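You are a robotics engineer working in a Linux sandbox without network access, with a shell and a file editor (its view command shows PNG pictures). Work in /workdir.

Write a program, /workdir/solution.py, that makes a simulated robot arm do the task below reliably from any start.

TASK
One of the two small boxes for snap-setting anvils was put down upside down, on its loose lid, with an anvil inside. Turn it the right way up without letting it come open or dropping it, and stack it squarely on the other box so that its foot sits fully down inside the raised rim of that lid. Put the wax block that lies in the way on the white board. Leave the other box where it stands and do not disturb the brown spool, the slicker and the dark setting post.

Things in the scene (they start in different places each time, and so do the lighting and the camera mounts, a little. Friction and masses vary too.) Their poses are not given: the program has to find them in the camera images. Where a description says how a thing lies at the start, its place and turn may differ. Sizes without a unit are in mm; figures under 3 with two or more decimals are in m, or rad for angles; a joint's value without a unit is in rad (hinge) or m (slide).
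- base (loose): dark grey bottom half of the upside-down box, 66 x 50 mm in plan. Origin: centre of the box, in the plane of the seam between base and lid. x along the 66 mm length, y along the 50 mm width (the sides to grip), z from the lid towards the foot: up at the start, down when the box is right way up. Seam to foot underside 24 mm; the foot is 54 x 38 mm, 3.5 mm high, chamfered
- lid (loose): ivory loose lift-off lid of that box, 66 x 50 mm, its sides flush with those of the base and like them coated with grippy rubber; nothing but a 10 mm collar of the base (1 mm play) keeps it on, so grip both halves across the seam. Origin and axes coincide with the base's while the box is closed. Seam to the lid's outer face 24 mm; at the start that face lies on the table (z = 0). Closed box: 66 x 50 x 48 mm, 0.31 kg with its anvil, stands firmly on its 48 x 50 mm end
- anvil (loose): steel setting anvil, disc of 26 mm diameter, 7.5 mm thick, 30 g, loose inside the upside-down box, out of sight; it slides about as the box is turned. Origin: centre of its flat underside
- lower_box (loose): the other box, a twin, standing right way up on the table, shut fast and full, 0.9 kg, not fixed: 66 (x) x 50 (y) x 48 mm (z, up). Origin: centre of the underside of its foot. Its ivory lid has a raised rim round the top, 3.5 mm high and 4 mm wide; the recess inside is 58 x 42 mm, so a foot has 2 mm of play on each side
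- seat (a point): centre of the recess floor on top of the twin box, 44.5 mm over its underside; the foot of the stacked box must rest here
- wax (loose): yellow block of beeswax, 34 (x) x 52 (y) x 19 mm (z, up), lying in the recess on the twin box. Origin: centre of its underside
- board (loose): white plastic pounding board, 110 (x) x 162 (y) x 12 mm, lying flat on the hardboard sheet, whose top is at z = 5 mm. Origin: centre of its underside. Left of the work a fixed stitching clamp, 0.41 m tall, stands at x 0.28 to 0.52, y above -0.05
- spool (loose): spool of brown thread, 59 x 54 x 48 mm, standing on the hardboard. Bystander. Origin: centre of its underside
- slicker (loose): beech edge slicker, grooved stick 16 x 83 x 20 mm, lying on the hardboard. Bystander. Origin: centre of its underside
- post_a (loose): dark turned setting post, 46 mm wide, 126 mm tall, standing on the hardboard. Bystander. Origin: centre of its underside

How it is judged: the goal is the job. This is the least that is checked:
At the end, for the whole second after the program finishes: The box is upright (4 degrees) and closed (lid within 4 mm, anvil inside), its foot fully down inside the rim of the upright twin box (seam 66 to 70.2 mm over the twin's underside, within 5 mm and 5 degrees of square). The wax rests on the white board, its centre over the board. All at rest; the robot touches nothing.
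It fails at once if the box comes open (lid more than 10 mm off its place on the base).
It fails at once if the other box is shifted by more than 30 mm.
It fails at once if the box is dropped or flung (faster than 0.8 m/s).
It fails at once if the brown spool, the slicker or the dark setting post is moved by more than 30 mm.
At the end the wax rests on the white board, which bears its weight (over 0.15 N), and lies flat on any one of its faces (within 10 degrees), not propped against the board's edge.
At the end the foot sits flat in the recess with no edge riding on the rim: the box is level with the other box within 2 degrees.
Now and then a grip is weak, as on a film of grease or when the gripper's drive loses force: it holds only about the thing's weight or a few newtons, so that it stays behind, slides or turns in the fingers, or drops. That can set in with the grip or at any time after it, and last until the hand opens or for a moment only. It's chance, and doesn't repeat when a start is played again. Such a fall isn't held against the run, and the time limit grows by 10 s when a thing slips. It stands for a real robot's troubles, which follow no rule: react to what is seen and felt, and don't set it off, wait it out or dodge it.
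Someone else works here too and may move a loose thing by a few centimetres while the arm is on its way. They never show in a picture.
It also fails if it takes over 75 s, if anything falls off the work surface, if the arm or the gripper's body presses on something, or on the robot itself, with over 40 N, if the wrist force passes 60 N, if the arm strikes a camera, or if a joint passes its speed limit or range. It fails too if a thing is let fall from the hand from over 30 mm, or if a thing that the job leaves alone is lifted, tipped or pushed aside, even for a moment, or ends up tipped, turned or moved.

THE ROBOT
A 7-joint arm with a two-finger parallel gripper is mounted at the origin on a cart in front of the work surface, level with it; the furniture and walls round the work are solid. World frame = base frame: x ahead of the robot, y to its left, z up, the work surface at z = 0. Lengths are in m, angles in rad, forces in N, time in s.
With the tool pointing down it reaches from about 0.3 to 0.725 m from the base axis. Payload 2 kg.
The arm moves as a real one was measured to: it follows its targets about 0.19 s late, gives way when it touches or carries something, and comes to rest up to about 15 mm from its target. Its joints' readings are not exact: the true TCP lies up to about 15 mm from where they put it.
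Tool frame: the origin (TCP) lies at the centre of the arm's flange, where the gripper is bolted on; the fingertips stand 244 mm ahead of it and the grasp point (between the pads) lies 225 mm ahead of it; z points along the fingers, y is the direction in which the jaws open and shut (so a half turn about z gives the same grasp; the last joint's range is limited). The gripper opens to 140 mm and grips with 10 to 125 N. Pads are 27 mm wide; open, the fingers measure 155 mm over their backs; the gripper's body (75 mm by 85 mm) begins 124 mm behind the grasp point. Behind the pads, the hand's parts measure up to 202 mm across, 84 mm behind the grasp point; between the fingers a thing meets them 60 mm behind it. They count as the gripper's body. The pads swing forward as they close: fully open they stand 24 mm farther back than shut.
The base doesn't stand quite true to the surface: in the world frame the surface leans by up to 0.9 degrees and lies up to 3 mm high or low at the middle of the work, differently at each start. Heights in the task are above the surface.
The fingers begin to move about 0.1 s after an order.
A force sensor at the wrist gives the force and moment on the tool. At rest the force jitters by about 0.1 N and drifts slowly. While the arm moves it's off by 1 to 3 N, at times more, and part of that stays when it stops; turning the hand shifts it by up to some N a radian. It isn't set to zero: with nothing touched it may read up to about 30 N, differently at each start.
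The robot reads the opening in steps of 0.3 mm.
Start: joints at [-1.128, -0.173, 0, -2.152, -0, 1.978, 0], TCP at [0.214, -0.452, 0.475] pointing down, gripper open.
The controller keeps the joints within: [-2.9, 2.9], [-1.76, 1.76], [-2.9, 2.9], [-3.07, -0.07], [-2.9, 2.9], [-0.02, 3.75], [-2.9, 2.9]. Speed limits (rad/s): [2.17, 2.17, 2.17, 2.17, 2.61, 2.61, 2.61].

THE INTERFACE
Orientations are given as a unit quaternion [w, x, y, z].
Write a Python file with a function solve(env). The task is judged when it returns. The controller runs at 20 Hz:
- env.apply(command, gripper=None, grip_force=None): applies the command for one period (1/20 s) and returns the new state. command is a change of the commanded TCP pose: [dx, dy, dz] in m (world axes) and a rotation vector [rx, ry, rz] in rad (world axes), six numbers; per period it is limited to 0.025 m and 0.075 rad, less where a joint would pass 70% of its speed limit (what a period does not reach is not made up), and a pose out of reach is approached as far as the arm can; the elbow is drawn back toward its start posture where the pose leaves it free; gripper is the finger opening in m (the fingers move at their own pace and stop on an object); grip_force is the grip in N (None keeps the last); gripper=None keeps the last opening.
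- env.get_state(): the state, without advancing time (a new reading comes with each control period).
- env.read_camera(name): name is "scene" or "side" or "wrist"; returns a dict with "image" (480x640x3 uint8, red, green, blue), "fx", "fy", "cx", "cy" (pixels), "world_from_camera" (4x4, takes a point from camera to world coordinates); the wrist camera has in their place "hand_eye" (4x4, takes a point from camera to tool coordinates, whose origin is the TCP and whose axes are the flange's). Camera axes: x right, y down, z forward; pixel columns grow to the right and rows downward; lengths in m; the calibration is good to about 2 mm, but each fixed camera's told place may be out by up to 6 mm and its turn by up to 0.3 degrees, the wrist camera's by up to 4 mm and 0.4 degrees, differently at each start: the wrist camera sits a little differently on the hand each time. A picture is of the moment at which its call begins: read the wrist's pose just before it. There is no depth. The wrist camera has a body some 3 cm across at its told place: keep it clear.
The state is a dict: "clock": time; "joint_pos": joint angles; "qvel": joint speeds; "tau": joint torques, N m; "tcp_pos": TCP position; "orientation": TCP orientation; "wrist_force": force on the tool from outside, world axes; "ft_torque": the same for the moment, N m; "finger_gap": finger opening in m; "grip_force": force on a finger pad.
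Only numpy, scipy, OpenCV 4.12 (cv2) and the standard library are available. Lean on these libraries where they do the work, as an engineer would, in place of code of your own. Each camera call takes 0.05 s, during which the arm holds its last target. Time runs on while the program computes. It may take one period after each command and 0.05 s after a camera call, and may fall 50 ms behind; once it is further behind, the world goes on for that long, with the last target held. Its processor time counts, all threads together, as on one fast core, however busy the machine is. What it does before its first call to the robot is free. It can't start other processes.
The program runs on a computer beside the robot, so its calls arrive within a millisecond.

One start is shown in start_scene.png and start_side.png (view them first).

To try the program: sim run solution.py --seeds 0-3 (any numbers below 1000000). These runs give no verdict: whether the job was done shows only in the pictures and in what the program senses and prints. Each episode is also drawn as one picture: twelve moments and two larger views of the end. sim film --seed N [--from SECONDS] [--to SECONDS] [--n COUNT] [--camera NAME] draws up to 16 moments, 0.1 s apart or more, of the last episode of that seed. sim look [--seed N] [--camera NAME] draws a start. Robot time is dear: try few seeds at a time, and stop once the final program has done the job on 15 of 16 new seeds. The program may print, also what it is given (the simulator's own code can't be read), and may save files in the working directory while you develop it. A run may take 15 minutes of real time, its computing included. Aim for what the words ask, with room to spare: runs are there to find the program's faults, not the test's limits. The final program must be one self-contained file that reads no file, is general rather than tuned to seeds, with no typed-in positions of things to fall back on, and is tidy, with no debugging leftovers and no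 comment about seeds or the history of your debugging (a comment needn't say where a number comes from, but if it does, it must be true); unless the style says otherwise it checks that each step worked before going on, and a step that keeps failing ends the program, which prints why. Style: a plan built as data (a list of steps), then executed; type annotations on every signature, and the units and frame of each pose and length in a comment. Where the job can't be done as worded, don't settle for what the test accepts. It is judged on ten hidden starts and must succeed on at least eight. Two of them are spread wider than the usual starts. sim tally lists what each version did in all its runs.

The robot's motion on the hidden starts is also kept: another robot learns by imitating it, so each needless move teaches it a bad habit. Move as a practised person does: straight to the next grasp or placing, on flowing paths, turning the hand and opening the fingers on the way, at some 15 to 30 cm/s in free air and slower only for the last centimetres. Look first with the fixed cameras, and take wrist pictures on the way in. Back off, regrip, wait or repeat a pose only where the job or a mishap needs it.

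View /workdir/start_scene.png

View /workdir/start_side.png

```bash
cd /workdir; ls -la; sim --help; sim run --help; sim look --help; sim film --help; nproc; python3 -c "import scipy,cv2,sys;print(scipy.__version__,cv2.__version__,sys.version)"; pip list 2>/dev/null
```

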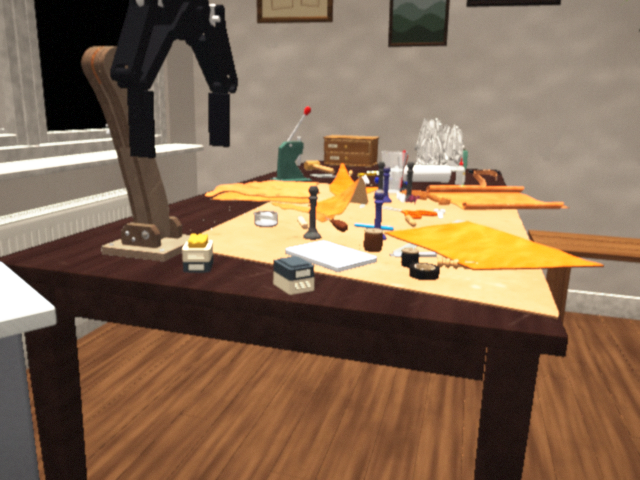

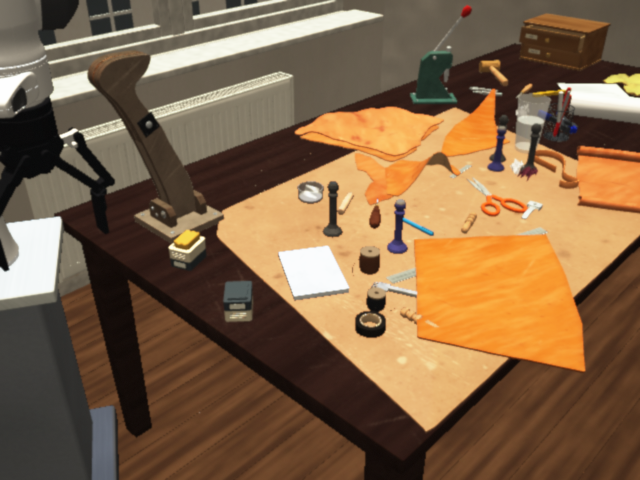

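```text
total 804
drwxr-xr-x  3 agent agent   4096 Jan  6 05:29 .
drwxr-xr-x 23 root  root    4096 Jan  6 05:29 ..
drwxr-xr-x  2 agent agent   4096 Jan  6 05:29 pics
-rw-r--r--  1 agent agent 448902 Jan  1  1970 start_scene.png
-rw-r--r--  1 agent agent 358454 Jan  1  1970 start_side.png
usage: sim [-h] {run,look,film,tally} ...

positional arguments:
  {run,look,film,tally}

options:
  -h, --help            show this help message and exit
usage: sim run [-h] [--seeds SEEDS] [--film] program

positional arguments:
  program

options:
  -h, --help     show this help message and exit
  --seeds SEEDS
  --film
usage: sim look [-h] [--seed SEED] [--camera CAMERA]

options:
  -h, --help       show this help message and exit
  --seed SEED
  --camera CAMERA
usage: sim film [-h] [--seed SEED] [--from START] [--to STOP] [--n N]
                [--camera CAMERA]

options:
  -h, --help       show this help message and exit
  --seed SEED
  --from START
  --to STOP
  --n N
  --camera CAMERA
4
1.16.1 4.12.0 3.13.15 (main, Aug  5 2026, 12:25:43) [GCC 15.3.0]
```

```bash
cd /workdir; mkdir -p d; cat > p0.py <<'E'
import numpy as np, cv2, pickle, time, os
def solve(env):
    s=env.get_state(); print(s)
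    o={'s':s}
    for n in ('scene','side','wrist'):
        o[n]=env.read_camera(n); print(n,{k:v for k,v in o[n].items() if k!='image'})
    k=len([f for f in os.listdir('d') if f.startswith('st')])
    pickle.dump(o,open(f'd/st{k}.pkl','wb'))
E
sim run p0.py --seeds 0; ls pics d; sim tally; sim look --seed 1; ls pics
```

```text
seed 0: ran (1.45 s)
  peaks (forces smoothed over 0.04 s; joint_speed as a share of its limit): {'wrist_N': 0.05, 'joint_speed': 0.0}
  printed:
    {'clock': 0.0, 'joint_pos': array([-1.12800310e+00, -1.74127453e-01,  1.82313529e-04, -2.15093761e+00,
           -1.48422385e-07,  1.97857904e+00,  5.94929792e-06]), 'qvel': array([-0.00236929, -0.00093021, -0.00167393,  0.0007839 ,  0.00116189,
            0.00388909,  0.00041934]), 'tau': array([ -0.13134048, -24.98899345,  -0.30967696,  23.71710477,
             0.65128702,   2.49494504,  -0.03485665]), 'tcp_pos': array([ 0.2143434 , -0.45179303,  0.47583634]), 'orientation': array([ 4.86134183e-04,  8.45168856e-01, -5.34498664e-01,  7.39028510e-04]), 'wrist_force': array([  7.28175408,  13.97139114, -23.40053946]), 'ft_torque': array([ 0.41943498, -0.0200534 ,  0.11676627]), 'grip_force': 0.0, 'finger_gap': 0.139988}
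    scene {'fx': 522.5094572772992, 'fy': 522.5094572772992, 'cx': 315.6455802324961, 'cy': 237.05085811056102, 'world_from_camera': array([[ 0.7181195 , -0.17717245,  0.67298909, -0.08174562],
           [-0.69489264, -0.13003175,  0.70725947, -1.00328109],
           [-0.03779694, -0.97555198, -0.21649417,  0.29401499],
           [ 0.        ,  0.        ,  0.        ,  1.        ]])}
    side {'fx': 646.2006744450849, 'fy': 646.2006744450849, 'cx': 307.5707469819299, 'cy': 242.58957851076914, 'world_from_camera': array([[ 0.95757737, -0.16501752,  0.23625155,  0.33699806],
           [-0.28722582, -0.47999647,  0.8289178 , -1.32296388],
           [-0.02338605, -0.86161047, -0.50703105,  0.7260175 ],
           [ 0.        ,  0.        ,  0.        ,  1.        ]])}
    wrist {'fx': 347.476133537905, 'fy': 347.476133537905, 'cx': 315.59275994379385, 'cy': 236.65256848961525, 'hand_eye': array([[ 5.22309588e-04,  9.74490234e-01,  2.24429302e-01,
            -7.60316378e-02],
           [-9.99999862e-01,  5.20965848e-04,  6.52026491e-05,
            -3.11090230e-03],
           [-5.33806569e-05, -2.24429305e-01,  9.74490371e-01,
             2.10696901e-02],
           [ 0.00000000e+00,  0.00000000e+00,  0.00000000e+00,
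             1.00000000e+00]])}
1 run
d:
st0.pkl

pics:
version 1, p0.py: 1 runs, on seeds 0; peak wrist force 0 N, highest fall 0 mm, largest shift of a thing to be left alone 0 mm
The program as it stands hasn't run.
picture: /workdir/pics/look_1.png
look_1.png
```

View /workdir/pics/look_1.png

```bash
cd /workdir; for s in 2 3 4 5 6 7 8 9; do sim look --seed $s --camera side; done; sim look --seed 1 --camera wrist; ls pics; sim tally; python3 -c "
import cv2,glob
for f in glob.glob('pics/*'): print(f,cv2.imread(f).shape)"
```

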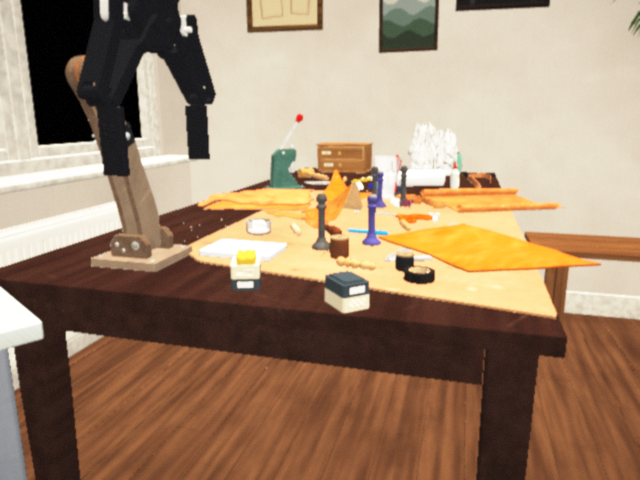

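```text
picture: /workdir/pics/look_2.png
picture: /workdir/pics/look_3.png
picture: /workdir/pics/look_4.png
picture: /workdir/pics/look_5.png
picture: /workdir/pics/look_6.png
picture: /workdir/pics/look_7.png
picture: /workdir/pics/look_8.png
picture: /workdir/pics/look_9.png
picture: /workdir/pics/look_10.png
look_1.png
look_10.png
look_2.png
look_3.png
look_4.png
look_5.png
look_6.png
look_7.png
look_8.png
look_9.png
version 1, p0.py: 1 runs, on seeds 0; peak wrist force 0 N, highest fall 0 mm, largest shift of a thing to be left alone 0 mm
The program as it stands hasn't run.
pics/look_5.png (480, 640, 3)
pics/look_10.png (480, 640, 3)
pics/look_8.png (480, 640, 3)
pics/look_9.png (480, 640, 3)
pics/look_4.png (480, 640, 3)
pics/look_3.png (480, 640, 3)
pics/look_6.png (480, 640, 3)
pics/look_7.png (480, 640, 3)
pics/look_1.png (480, 640, 3)
pics/look_2.png (480, 640, 3)
```

```bash
cd /workdir; python3 -c "
import cv2,numpy as np
ims=[cv2.resize(cv2.imread(f'pics/look_{i}.png')[150:420,100:480],None,fx=1.5,fy=1.5,interpolation=cv2.INTER_CUBIC) for i in range(2,10)]
ims.append(cv2.resize(cv2.imread('pics/look_10.png'),ims[0].shape[1::-1]))
cv2.imwrite('m.png',np.vstack([np.hstack(ims[i:i+3]) for i in (0,3,6)]))
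import pickle
o=pickle.load(open('d/st0.pkl','rb'))
a=cv2.resize(o['scene']['image'][200:320,160:400,::-1],None,fx=5,fy=5,interpolation=cv2.INTER_CUBIC)
b=cv2.resize(o['side']['image'][210:340,140:380,::-1],None,fx=5,fy=5,interpolation=cv2.INTER_CUBIC)
cv2.imwrite('m2.png',np.vstack([a,b]))
"
```

View /workdir/m.png

View /workdir/m2.png

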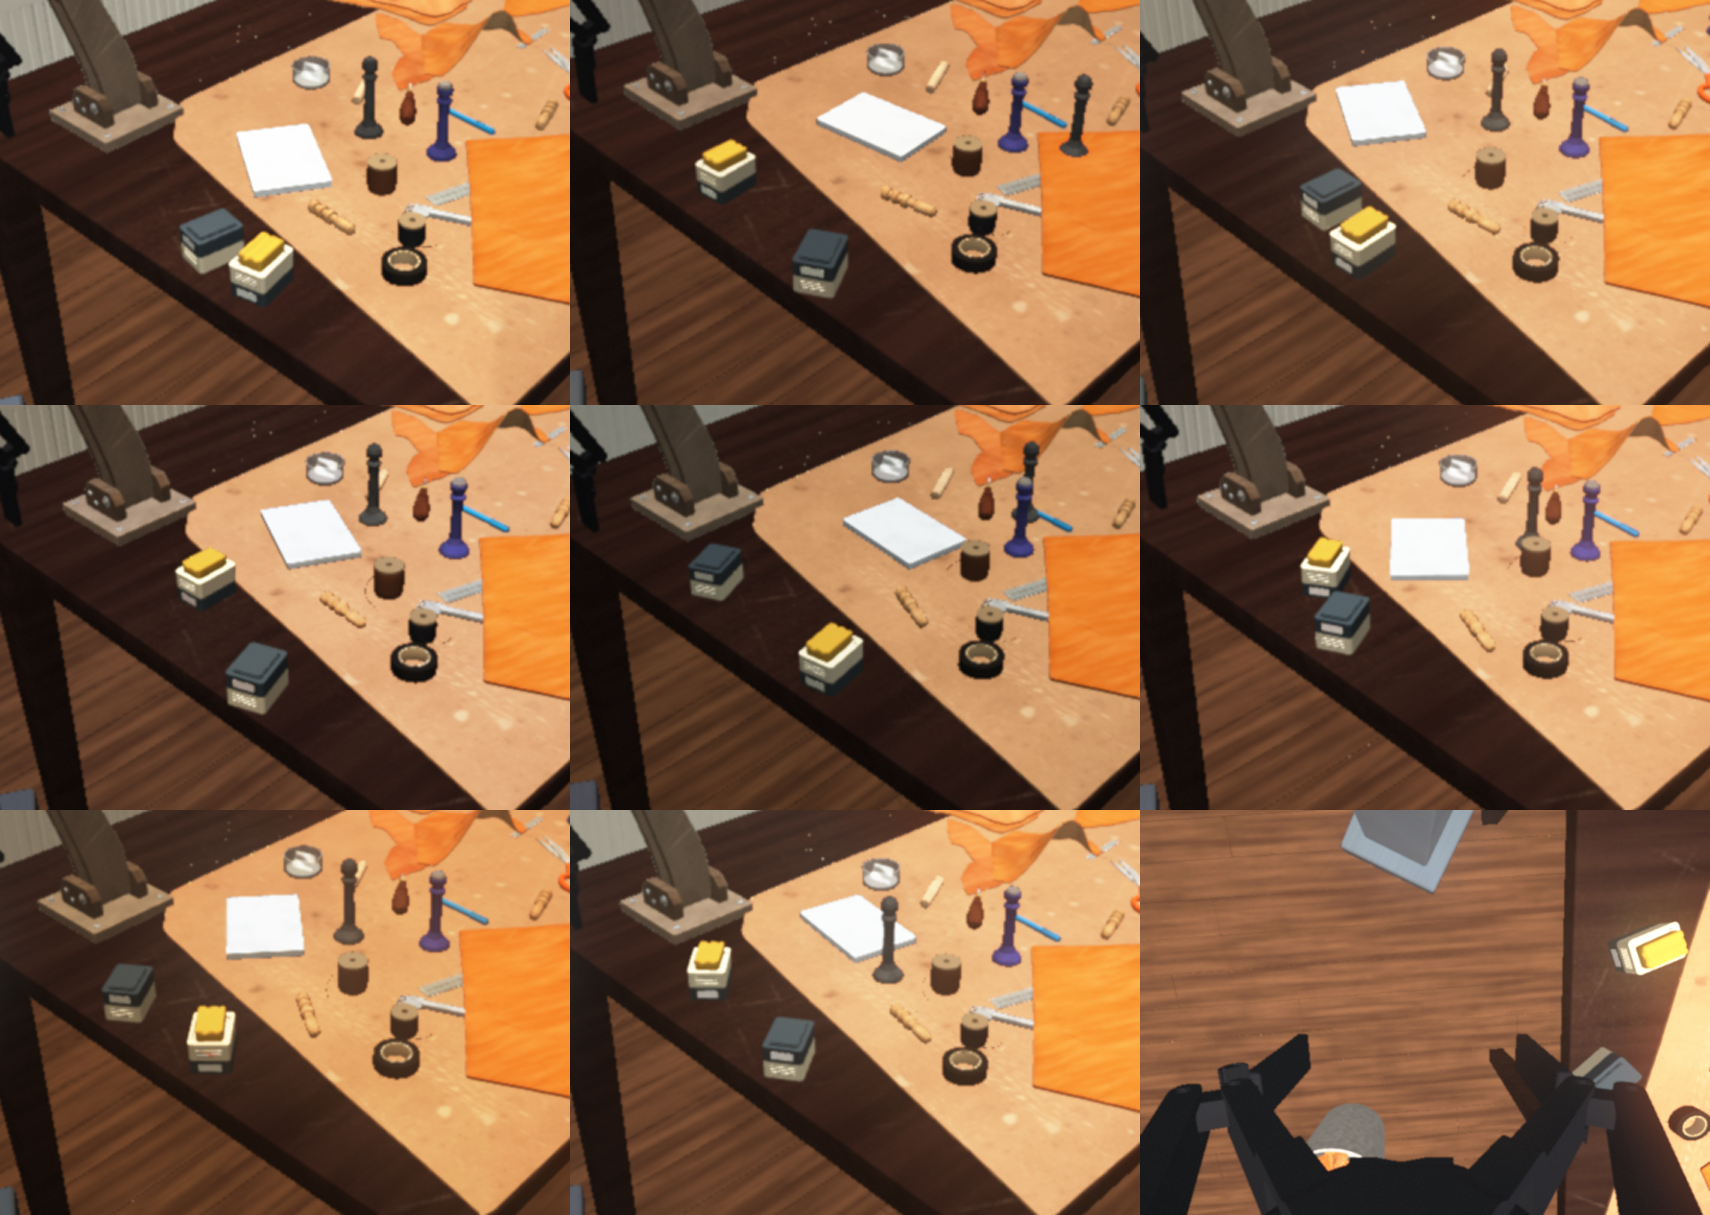

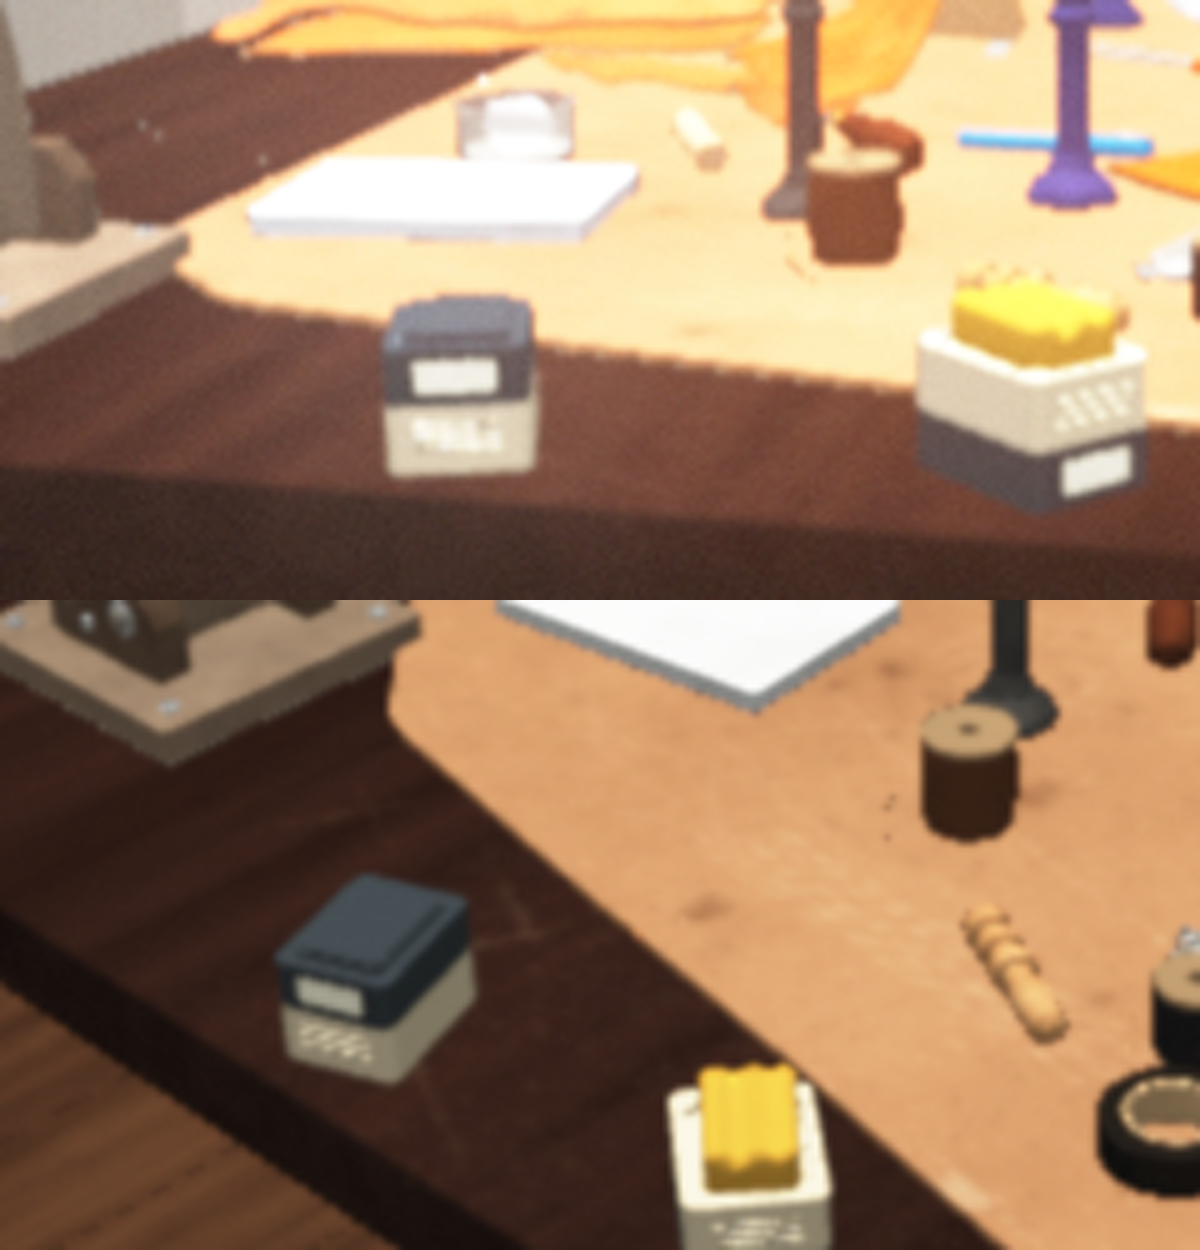

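```bash
cd /workdir; sed -i 's/; print(s)//; s/; print(n,{.*$//' p0.py; for s in 1 2 3 4 5 6 7; do sim run p0.py --seeds $s | head -1; done; cat > rect.py <<'E'
import cv2,numpy as np,pickle
def rect(c,z,x0=0.15,x1=0.95,y0=-0.85,y1=0.15,r=0.002):
    xs=np.arange(x1,x0,-r); ys=np.arange(y1,y0,-r)
    Y,X=np.meshgrid(ys,xs); P=np.stack([X,Y,X*0+z,X*0+1],-1)@np.linalg.inv(c['world_from_camera']).T
    im=cv2.remap(c['image'][...,::-1],(c['fx']*P[...,0]/P[...,2]+c['cx']).astype('f'),(c['fy']*P[...,1]/P[...,2]+c['cy']).astype('f'),cv2.INTER_LINEAR)
    im=(255*(im/255)**.7).astype('u1')
    for x in np.arange(0.2,x1,.1): cv2.line(im,(0,int((x1-x)/r)),(999,int((x1-x)/r)),(0,255,0),1); cv2.putText(im,'%.1f'%x,(0,int((x1-x)/r)),0,.4,(255,255,255))
    for y in np.arange(-.8,y1,.1): cv2.line(im,(int((y1-y)/r),0),(int((y1-y)/r),999),(0,255,0),1); cv2.putText(im,'%.1f'%y,(int((y1-y)/r),10),0,.4,(255,0,0))
    return im
if __name__=='__main__':
    O=[pickle.load(open(f'd/st{k}.pkl','rb')) for k in range(8)]
    ims=[rect(o['side'],.048) for o in O]+[rect(O[0]['side'],0)]
    cv2.imwrite('m.png',np.vstack([np.hstack(ims[i:i+3]) for i in (0,3,6)]))
    for o in O: print(o['side']['world_from_camera'][:3,3].round(3),o['scene']['world_from_camera'][:3,3].round(3),o['wrist']['hand_eye'][:3,2:].T.round(3).ravel(),o['wrist']['fx'])
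E
python3 rect.py
```

View /workdir/m.png

```text
seed 1: ran (1.45 s)
seed 2: ran (1.45 s)
seed 3: ran (1.45 s)
seed 4: ran (1.45 s)
seed 5: ran (1.45 s)
seed 6: ran (1.45 s)
seed 7: ran (1.45 s)
[ 0.337 -1.323  0.726] [-0.082 -1.003  0.294] [ 0.224  0.     0.974 -0.076 -0.003  0.021] 347.476133537905
[ 0.364 -1.311  0.76 ] [-0.062 -0.982  0.31 ] [ 0.224  0.     0.974 -0.076 -0.003  0.021] 347.476133537905
[ 0.358 -1.325  0.738] [-0.087 -1.004  0.296] [ 0.224  0.     0.974 -0.076 -0.003  0.021] 347.476133537905
[ 0.325 -1.323  0.735] [-0.081 -0.991  0.294] [ 0.224  0.     0.974 -0.076 -0.003  0.021] 347.476133537905
[ 0.351 -1.309  0.765] [-0.068 -0.977  0.333] [ 0.224  0.     0.974 -0.076 -0.003  0.021] 347.476133537905
[ 0.367 -1.331  0.725] [-0.077 -0.977  0.29 ] [ 0.224  0.     0.974 -0.076 -0.003  0.021] 347.476133537905
[ 0.348 -1.325  0.761] [-0.061 -0.973  0.332] [ 0.224  0.     0.974 -0.076 -0.003  0.021] 347.476133537905
[ 0.333 -1.345  0.712] [-0.097 -0.998  0.283] [ 0.224  0.     0.974 -0.076 -0.003  0.021] 347.476133537905
```

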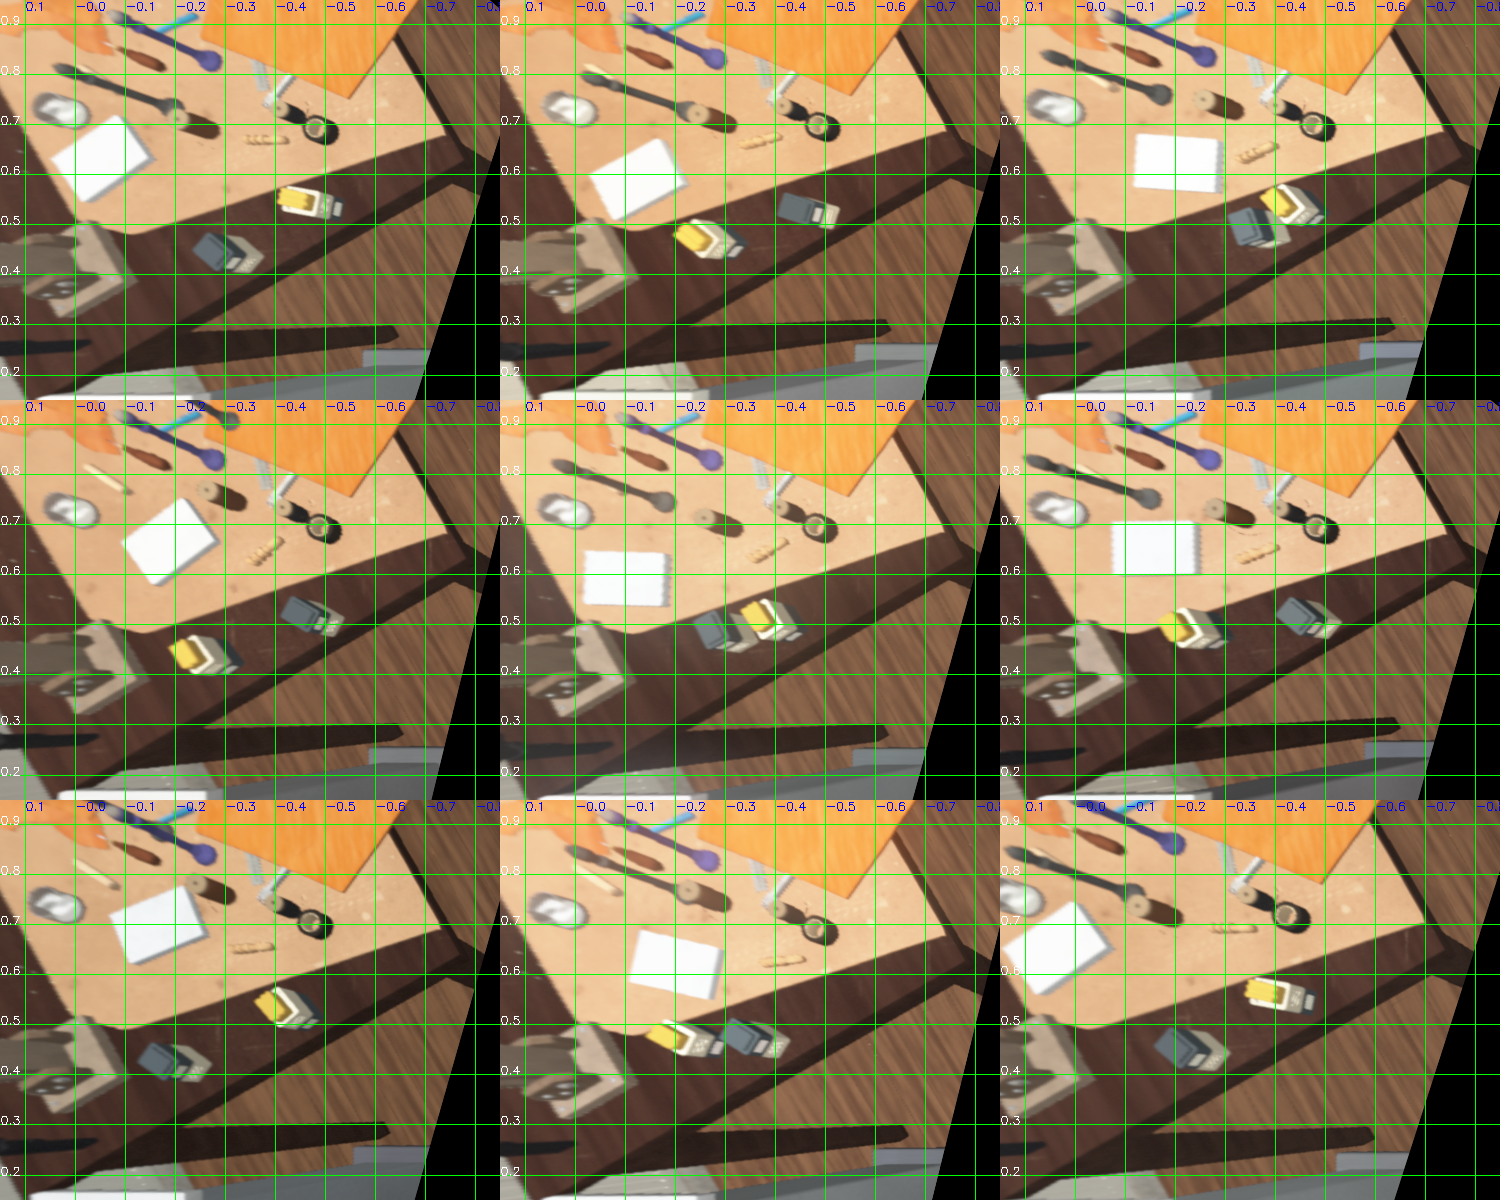

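```bash
cd /workdir; cat > kin.py <<'E'
import numpy as np
from scipy.spatial.transform import Rotation as Rot
DH=[(0,.333,0),(0,0,-np.pi/2),(0,.316,np.pi/2),(.0825,0,np.pi/2),(-.0825,.384,-np.pi/2),(0,0,np.pi/2),(.088,.107,np.pi/2)]
Q0=np.array([-1.128,-0.173,0,-2.152,0,1.978,0])
LO=np.array([-2.9,-1.76,-2.9,-3.07,-2.9,-.02,-2.9]);HI=np.array([2.9,1.76,2.9,-.07,2.9,3.75,2.9])
def frames(q):
    T=np.eye(4);o=[]
    for (a,d,al),t in zip(DH,q):
        ca,sa,c,s=np.cos(al),np.sin(al),np.cos(t),np.sin(t)
        T=T@np.array([[c,-s,0,a],[s*ca,c*ca,-sa,-d*sa],[s*sa,c*sa,ca,d*ca],[0,0,0,1]]);o.append(T)
    return o
def jac(F):
    p=F[-1][:3,3];return np.array([np.r_[np.cross(f[:3,2],p-f[:3,3]),f[:3,2]] for f in F]).T
def ik(q,T,n=5,k=.05):
    for _ in range(n):
        F=frames(q);J=jac(F);e=np.r_[T[:3,3]-F[-1][:3,3],Rot.from_matrix(T[:3,:3]@F[-1][:3,:3].T).as_rotvec()]
        Ji=J.T@np.linalg.inv(J@J.T+1e-4*np.eye(6))
        q=np.clip(q+np.clip(Ji@e+k*(np.eye(7)-np.linalg.pinv(J)@J)@(Q0-q),-.2,.2),LO,HI)
    return q,np.linalg.norm(e)
def hand(p,az,tilt):
    # tool x has azimuth az; tilt>0: flange leans towards +x azimuth
    R=Rot.from_euler('ZY',[az,tilt]).as_matrix()@np.diag([1,-1,-1.]);T=np.eye(4);T[:3,:3]=R;T[:3,3]=np.array(p)-.225*R[:,2];return T
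if __name__=='__main__':
    np.set_printoptions(precision=2,suppress=True,linewidth=150)
    print(frames(Q0)[-1].round(4))
    for p in [(.43,-.17,.03),(.48,-.33,.03),(.55,-.47,.03)]:
      for az in (40,90,-140,-90):
        for t in (-60,-45,-30,30,45,60):
            q=Q0
            a0=-64.6; a=az if az>0 else az
            for s in np.linspace(0,1,25): q,e=ik(q,hand(np.array([.214,-.452,.25])*(1-s)+s*np.array(p),np.radians(a0+(a-a0)*s),np.radians(t*s)),3)
            q,e=ik(q,hand(p,np.radians(az),np.radians(t)),30)
            F=frames(q);print(p,az,t,q,'%.3f'%e,'elbow',F[3][:3,3],'wrist',F[5][:3,3], 'sv %.3f'%np.linalg.svd(jac(F))[1][-1])
E
python3 kin.py; python3 -c "
import pickle,cv2,numpy as np
o=pickle.load(open('d/st1.pkl','rb'))
cv2.imwrite('m.png',np.hstack([cv2.resize(o[n]['image'][20:300,20:260,::-1],None,fx=3,fy=3) for n in('scene','side')]))"
```

View /workdir/m.png

```text
[[ 0.43 -0.9  -0.    0.21]
 [-0.9  -0.43  0.   -0.45]
 [-0.    0.   -1.    0.47]
 [ 0.    0.    0.    1.  ]]
(0.43, -0.17, 0.03) 40 -60 [ 0.66 -1.41 -2.02 -2.58 -0.7   2.6  -1.43] 0.000 elbow [-0.21 -0.25  0.35] wrist [ 0.15 -0.29  0.19] sv 0.204
(0.43, -0.17, 0.03) 40 -45 [-0.91  0.15  0.14 -2.58  1.25  2.33 -2.55] 0.000 elbow [ 0.09 -0.09  0.63] wrist [ 0.26 -0.25  0.32] sv 0.197
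(0.43, -0.17, 0.03) 40 -30 [-0.83  0.05  0.24 -2.61  1.03  2.56 -2.2 ] 0.000 elbow [ 0.08 -0.06  0.64] wrist [ 0.29 -0.19  0.34] sv 0.173
(0.43, -0.17, 0.03) 40 30 [-0.54  0.36  0.41 -2.13 -0.57  2.01 -0.46] 0.000 elbow [ 0.17 -0.06  0.6 ] wrist [ 0.48 -0.08  0.36] sv 0.198
(0.43, -0.17, 0.03) 40 45 [-0.34  0.57  0.32 -1.89 -0.65  1.7  -0.36] 0.000 elbow [ 0.23 -0.05  0.56] wrist [ 0.55 -0.03  0.32] sv 0.186
(0.43, -0.17, 0.03) 40 60 [-0.15  0.8   0.22 -1.63 -0.68  1.43 -0.35] 0.000 elbow [ 0.28 -0.02  0.5 ] wrist [0.6  0.01 0.27] sv 0.161
(0.43, -0.17, 0.03) 90 -60 [-1.37  0.85  0.64 -1.78  0.25  1.73 -2.44] 0.000 elbow [ 0.1  -0.27  0.49] wrist [ 0.37 -0.42  0.25] sv 0.169
(0.43, -0.17, 0.03) 90 -45 [-1.29  0.58  0.59 -2.01  0.29  1.95 -2.45] 0.000 elbow [ 0.11 -0.21  0.56] wrist [ 0.37 -0.36  0.31] sv 0.185
(0.43, -0.17, 0.03) 90 -30 [-1.14  0.34  0.53 -2.21  0.31  2.17 -2.4 ] 0.000 elbow [ 0.11 -0.14  0.61] wrist [ 0.37 -0.28  0.35] sv 0.192
(0.43, -0.17, 0.03) 90 30 [-0.63  0.09  0.48 -2.55 -0.99  2.45 -0.87] 0.000 elbow [ 0.1  -0.03  0.64] wrist [ 0.36 -0.05  0.35] sv 0.144
(0.43, -0.17, 0.03) 90 45 [-0.46  0.22  0.5  -2.49 -1.21  2.16 -0.55] 0.000 elbow [ 0.14 -0.03  0.63] wrist [0.38 0.01 0.32] sv 0.179
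(0.43, -0.17, 0.03) 90 60 [-0.24  0.41  0.44 -2.4  -1.3   1.85 -0.35] 0.000 elbow [ 0.2  -0.01  0.59] wrist [0.4  0.08 0.27] sv 0.207
(0.43, -0.17, 0.03) -140 -60 [-2.12 -1.65  1.76 -1.63  0.65  1.45  1.85] 0.000 elbow [0.23 0.23 0.29] wrist [0.59 0.07 0.22] sv 0.163
(0.43, -0.17, 0.03) -140 -45 [-0.07  0.54  0.03 -1.91 -0.52  1.77  2.69] 0.000 elbow [ 0.23 -0.01  0.56] wrist [ 0.54 -0.03  0.32] sv 0.190
(0.43, -0.17, 0.03) -140 -30 [-0.29  0.33  0.15 -2.14 -0.49  2.04  2.62] 0.000 elbow [ 0.18 -0.04  0.6 ] wrist [ 0.48 -0.07  0.36] sv 0.209
(0.43, -0.17, 0.03) -140 30 [-0.86  0.05  0.27 -2.61  1.03  2.56  0.95] 0.000 elbow [ 0.08 -0.06  0.64] wrist [ 0.29 -0.19  0.34] sv 0.174
(0.43, -0.17, 0.03) -140 45 [-0.97  0.15  0.2  -2.58  1.24  2.34  0.59] 0.000 elbow [ 0.09 -0.1   0.63] wrist [ 0.26 -0.25  0.32] sv 0.197
(0.43, -0.17, 0.03) -140 60 [-1.12  0.33  0.17 -2.5   1.3   2.09  0.37] 0.000 elbow [ 0.09 -0.15  0.61] wrist [ 0.22 -0.3   0.27] sv 0.222
(0.43, -0.17, 0.03) -90 -60 [-1.49 -1.38  1.98 -2.49  0.56  2.48  1.57] 0.000 elbow [0.05 0.32 0.36] wrist [0.34 0.12 0.2 ] sv 0.224
(0.43, -0.17, 0.03) -90 -45 [-1.59 -1.09  1.88 -2.57  0.58  2.61  1.38] 0.000 elbow [0.08 0.29 0.46] wrist [0.34 0.08 0.25] sv 0.182
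(0.43, -0.17, 0.03) -90 -30 [-1.72 -0.74  1.78 -2.61  0.47  2.69  1.24] 0.000 elbow [0.11 0.21 0.55] wrist [0.35 0.02 0.3 ] sv 0.132
(0.43, -0.17, 0.03) -90 30 [-0.84  0.3   0.22 -2.21  0.42  2.14  0.66] 0.000 elbow [ 0.13 -0.12  0.61] wrist [ 0.38 -0.28  0.35] sv 0.212
(0.43, -0.17, 0.03) -90 45 [-0.92  0.5   0.2  -2.    0.49  1.88  0.55] 0.000 elbow [ 0.15 -0.17  0.57] wrist [ 0.38 -0.35  0.32] sv 0.198
(0.43, -0.17, 0.03) -90 60 [-1.    0.73  0.21 -1.76  0.53  1.63  0.51] 0.000 elbow [ 0.16 -0.22  0.51] wrist [ 0.39 -0.42  0.26] sv 0.176
(0.48, -0.33, 0.03) 40 -60 [-1.47  0.67  0.45 -2.    0.91  2.11 -2.46] 0.000 elbow [ 0.06 -0.25  0.53] wrist [ 0.25 -0.45  0.26] sv 0.196
(0.48, -0.33, 0.03) 40 -45 [-1.38  0.51  0.46 -2.09  0.8   2.3  -2.28] 0.000 elbow [ 0.08 -0.21  0.57] wrist [ 0.29 -0.4   0.31] sv 0.195
(0.48, -0.33, 0.03) 40 -30 [-1.32  0.42  0.52 -2.16  0.53  2.47 -1.96] 0.000 elbow [ 0.09 -0.18  0.59] wrist [ 0.32 -0.36  0.33] sv 0.183
(0.48, -0.33, 0.03) 40 30 [-0.59  0.56  0.24 -1.79 -0.64  1.97 -0.7 ] 0.000 elbow [ 0.21 -0.12  0.56] wrist [ 0.53 -0.22  0.35] sv 0.177
(0.48, -0.33, 0.03) 40 45 [-0.4   0.74  0.15 -1.57 -0.73  1.72 -0.63] 0.000 elbow [ 0.26 -0.09  0.51] wrist [ 0.59 -0.17  0.32] sv 0.156
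(0.48, -0.33, 0.03) 40 60 [-0.22  0.97  0.03 -1.31 -0.77  1.47 -0.63] 0.000 elbow [ 0.3  -0.06  0.44] wrist [ 0.64 -0.13  0.26] sv 0.124
(0.48, -0.33, 0.03) 90 -60 [-1.06  1.53  0.57 -0.38  0.12  1.03 -2.32] 0.033 elbow [ 0.19 -0.26  0.28] wrist [ 0.42 -0.58  0.24] sv 0.012
(0.48, -0.33, 0.03) 90 -45 [-1.24  1.02  0.57 -1.23  0.06  1.57 -2.35] 0.000 elbow [ 0.14 -0.27  0.44] wrist [ 0.42 -0.52  0.31] sv 0.105
(0.48, -0.33, 0.03) 90 -30 [-1.25  0.75  0.58 -1.6  -0.    1.89 -2.31] 0.000 elbow [ 0.13 -0.24  0.52] wrist [ 0.41 -0.44  0.35] sv 0.147
(0.48, -0.33, 0.03) 90 30 [-0.74  0.3   0.3  -2.28 -1.1   2.52 -1.11] 0.000 elbow [ 0.14 -0.1   0.61] wrist [ 0.4  -0.2   0.34] sv 0.193
(0.48, -0.33, 0.03) 90 45 [-0.59  0.35  0.28 -2.29 -1.41  2.3  -0.73] 0.000 elbow [ 0.16 -0.08  0.6 ] wrist [ 0.42 -0.14  0.31] sv 0.220
(0.48, -0.33, 0.03) 90 60 [-0.41  0.47  0.24 -2.26 -1.56  2.03 -0.49] 0.000 elbow [ 0.2  -0.07  0.58] wrist [ 0.44 -0.08  0.26] sv 0.225
(0.48, -0.33, 0.03) -140 -60 [ 0.01  0.99 -0.29 -1.33 -0.54  1.57  2.41] 0.000 elbow [ 0.31 -0.02  0.44] wrist [ 0.64 -0.12  0.25] sv 0.124
(0.48, -0.33, 0.03) -140 -45 [-0.13  0.74 -0.19 -1.59 -0.52  1.81  2.41] 0.000 elbow [ 0.27 -0.05  0.51] wrist [ 0.59 -0.16  0.31] sv 0.156
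(0.48, -0.33, 0.03) -140 -30 [-0.28  0.55 -0.12 -1.81 -0.45  2.05  2.33] 0.000 elbow [ 0.22 -0.07  0.56] wrist [ 0.53 -0.21  0.35] sv 0.178
(0.48, -0.33, 0.03) -140 30 [-0.94  0.37  0.13 -2.14  0.73  2.39  1.05] 0.000 elbow [ 0.12 -0.15  0.6 ] wrist [ 0.33 -0.35  0.34] sv 0.208
(0.48, -0.33, 0.03) -140 45 [-1.09  0.47  0.16 -2.08  0.95  2.21  0.78] 0.000 elbow [ 0.11 -0.18  0.58] wrist [ 0.29 -0.4   0.31] sv 0.208
(0.48, -0.33, 0.03) -140 60 [-1.23  0.62  0.19 -1.98  1.05  2.    0.62] 0.000 elbow [ 0.1  -0.23  0.54] wrist [ 0.25 -0.45  0.26] sv 0.204
(0.48, -0.33, 0.03) -90 -60 [-1.98 -1.41  2.   -2.36  0.6   2.8   1.34] 0.000 elbow [0.2  0.26 0.35] wrist [ 0.39 -0.03  0.18] sv 0.226
(0.48, -0.33, 0.03) -90 -45 [-0.56  0.35  0.24 -2.29 -1.4   2.32  2.41] 0.000 elbow [ 0.17 -0.08  0.6 ] wrist [ 0.42 -0.14  0.31] sv 0.223
(0.48, -0.33, 0.03) -90 -30 [-0.55  0.28  0.1  -2.28 -1.04  2.56  2.  ] 0.000 elbow [ 0.15 -0.08  0.61] wrist [ 0.4  -0.2   0.34] sv 0.196
(0.48, -0.33, 0.03) -90 30 [-0.89  0.67  0.13 -1.59  0.3   1.86  0.65] 0.000 elbow [ 0.17 -0.2   0.53] wrist [ 0.43 -0.44  0.35] sv 0.153
(0.48, -0.33, 0.03) -90 45 [-0.98  0.94  0.16 -1.22  0.36  1.53  0.63] 0.000 elbow [ 0.18 -0.24  0.45] wrist [ 0.43 -0.51  0.32] sv 0.107
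(0.48, -0.33, 0.03) -90 60 [-1.03  1.53  0.42 -0.35  0.25  1.01  0.8 ] 0.032 elbow [ 0.19 -0.26  0.27] wrist [ 0.42 -0.58  0.24] sv 0.017
(0.55, -0.47, 0.03) 40 -60 [-1.48  1.13  0.61 -1.28  0.5   1.97 -2.08] 0.000 elbow [ 0.07 -0.31  0.41] wrist [ 0.3  -0.58  0.23] sv 0.115
(0.55, -0.47, 0.03) 40 -45 [-1.43  0.97  0.6  -1.42  0.34  2.13 -1.93] 0.000 elbow [ 0.09 -0.29  0.46] wrist [ 0.33 -0.54  0.29] sv 0.130
(0.55, -0.47, 0.03) 40 -30 [-1.32  0.85  0.55 -1.49  0.15  2.22 -1.72] 0.000 elbow [ 0.11 -0.26  0.49] wrist [ 0.38 -0.5   0.32] sv 0.137
(0.55, -0.47, 0.03) 40 30 [-0.54  0.96  0.06 -1.09 -0.55  1.81 -1.  ] 0.000 elbow [ 0.26 -0.15  0.45] wrist [ 0.6  -0.33  0.34] sv 0.092
(0.55, -0.47, 0.03) 40 45 [-0.35  1.26 -0.14 -0.67 -0.56  1.54 -1.03] 0.000 elbow [ 0.3  -0.12  0.35] wrist [ 0.66 -0.28  0.3 ] sv 0.032
(0.55, -0.47, 0.03) 40 60 [-0.09  1.39 -0.74 -0.48 -0.15  1.42 -1.08] 0.178 elbow [ 0.32 -0.08  0.33] wrist [ 0.69 -0.19  0.32] sv 0.003
(0.55, -0.47, 0.03) 90 -60 [-1.23  1.34  0.73 -0.56  0.09  1.29 -2.05] 0.479 elbow [ 0.16 -0.28  0.34] wrist [ 0.37 -0.61  0.33] sv 0.013
(0.55, -0.47, 0.03) 90 -45 [-0.93  1.46  0.44 -0.41 -0.11  1.17 -2.18] 0.242 elbow [ 0.22 -0.24  0.29] wrist [ 0.48 -0.53  0.27] sv 0.008
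(0.55, -0.47, 0.03) 90 -30 [-1.15  1.21  0.43 -0.48 -0.02  1.5  -2.33] 0.062 elbow [ 0.16 -0.28  0.37] wrist [ 0.36 -0.62  0.42] sv 0.002
(0.55, -0.47, 0.03) 90 30 [-0.76  0.58  0.19 -1.83 -0.97  2.49 -1.41] 0.000 elbow [ 0.19 -0.16  0.55] wrist [ 0.46 -0.32  0.32] sv 0.183
(0.55, -0.47, 0.03) 90 45 [-0.59  0.59  0.09 -1.88 -1.35  2.41 -0.99] 0.000 elbow [ 0.21 -0.13  0.55] wrist [ 0.48 -0.27  0.3 ] sv 0.192
(0.55, -0.47, 0.03) 90 60 [-0.44  0.67  0.03 -1.9  -1.6   2.21 -0.69] 0.000 elbow [ 0.24 -0.11  0.53] wrist [ 0.49 -0.22  0.25] sv 0.200
(0.55, -0.47, 0.03) -140 -60 [-0.01  1.35 -0.75 -0.52 -0.15  1.53  2.06] 0.083 elbow [ 0.32 -0.06  0.34] wrist [ 0.7  -0.15  0.34] sv 0.008
(0.55, -0.47, 0.03) -140 -45 [-0.27  1.27 -0.38 -0.69 -0.34  1.58  2.06] 0.000 elbow [ 0.31 -0.11  0.35] wrist [ 0.66 -0.28  0.29] sv 0.032
(0.55, -0.47, 0.03) -140 -30 [-0.33  0.98 -0.3  -1.11 -0.25  1.87  2.02] 0.000 elbow [ 0.28 -0.12  0.44] wrist [ 0.6  -0.32  0.34] sv 0.091
(0.55, -0.47, 0.03) -140 30 [-0.97  0.77  0.08 -1.47  0.56  2.14  1.21] 0.000 elbow [ 0.16 -0.22  0.5 ] wrist [ 0.39 -0.5   0.33] sv 0.141
(0.55, -0.47, 0.03) -140 45 [-1.13  0.87  0.18 -1.39  0.72  2.01  1.04] 0.000 elbow [ 0.14 -0.26  0.47] wrist [ 0.35 -0.54  0.3 ] sv 0.134
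(0.55, -0.47, 0.03) -140 60 [-1.26  1.04  0.27 -1.26  0.82  1.85  0.93] 0.000 elbow [ 0.12 -0.29  0.42] wrist [ 0.3  -0.58  0.24] sv 0.117
(0.55, -0.47, 0.03) -90 -60 [-0.49  0.67  0.08 -1.9  -1.63  2.19  2.45] 0.000 elbow [ 0.23 -0.12  0.53] wrist [ 0.49 -0.22  0.25] sv 0.201
(0.55, -0.47, 0.03) -90 -45 [-0.44  0.59 -0.08 -1.89 -1.27  2.48  2.13] 0.000 elbow [ 0.22 -0.11  0.55] wrist [ 0.48 -0.27  0.3 ] sv 0.186
(0.55, -0.47, 0.03) -90 -30 [-0.34  0.59 -0.28 -1.87 -0.63  2.64  1.54] 0.000 elbow [ 0.22 -0.1   0.55] wrist [ 0.46 -0.3   0.32] sv 0.171
(0.55, -0.47, 0.03) -90 30 [-0.82  1.43  0.33 -0.29 -0.01  1.18  0.8 ] 0.120 elbow [ 0.24 -0.22  0.3 ] wrist [ 0.51 -0.5   0.33] sv 0.025
(0.55, -0.47, 0.03) -90 45 [-0.93  1.3   0.41 -0.34 -0.09  1.14  0.98] 0.394 elbow [ 0.22 -0.24  0.35] wrist [ 0.47 -0.54  0.41] sv 0.018
(0.55, -0.47, 0.03) -90 60 [-1.17  1.16  0.84 -0.49  0.06  1.09  1.08] 0.385 elbow [ 0.18 -0.26  0.41] wrist [ 0.4  -0.58  0.5 ] sv 0.004
```

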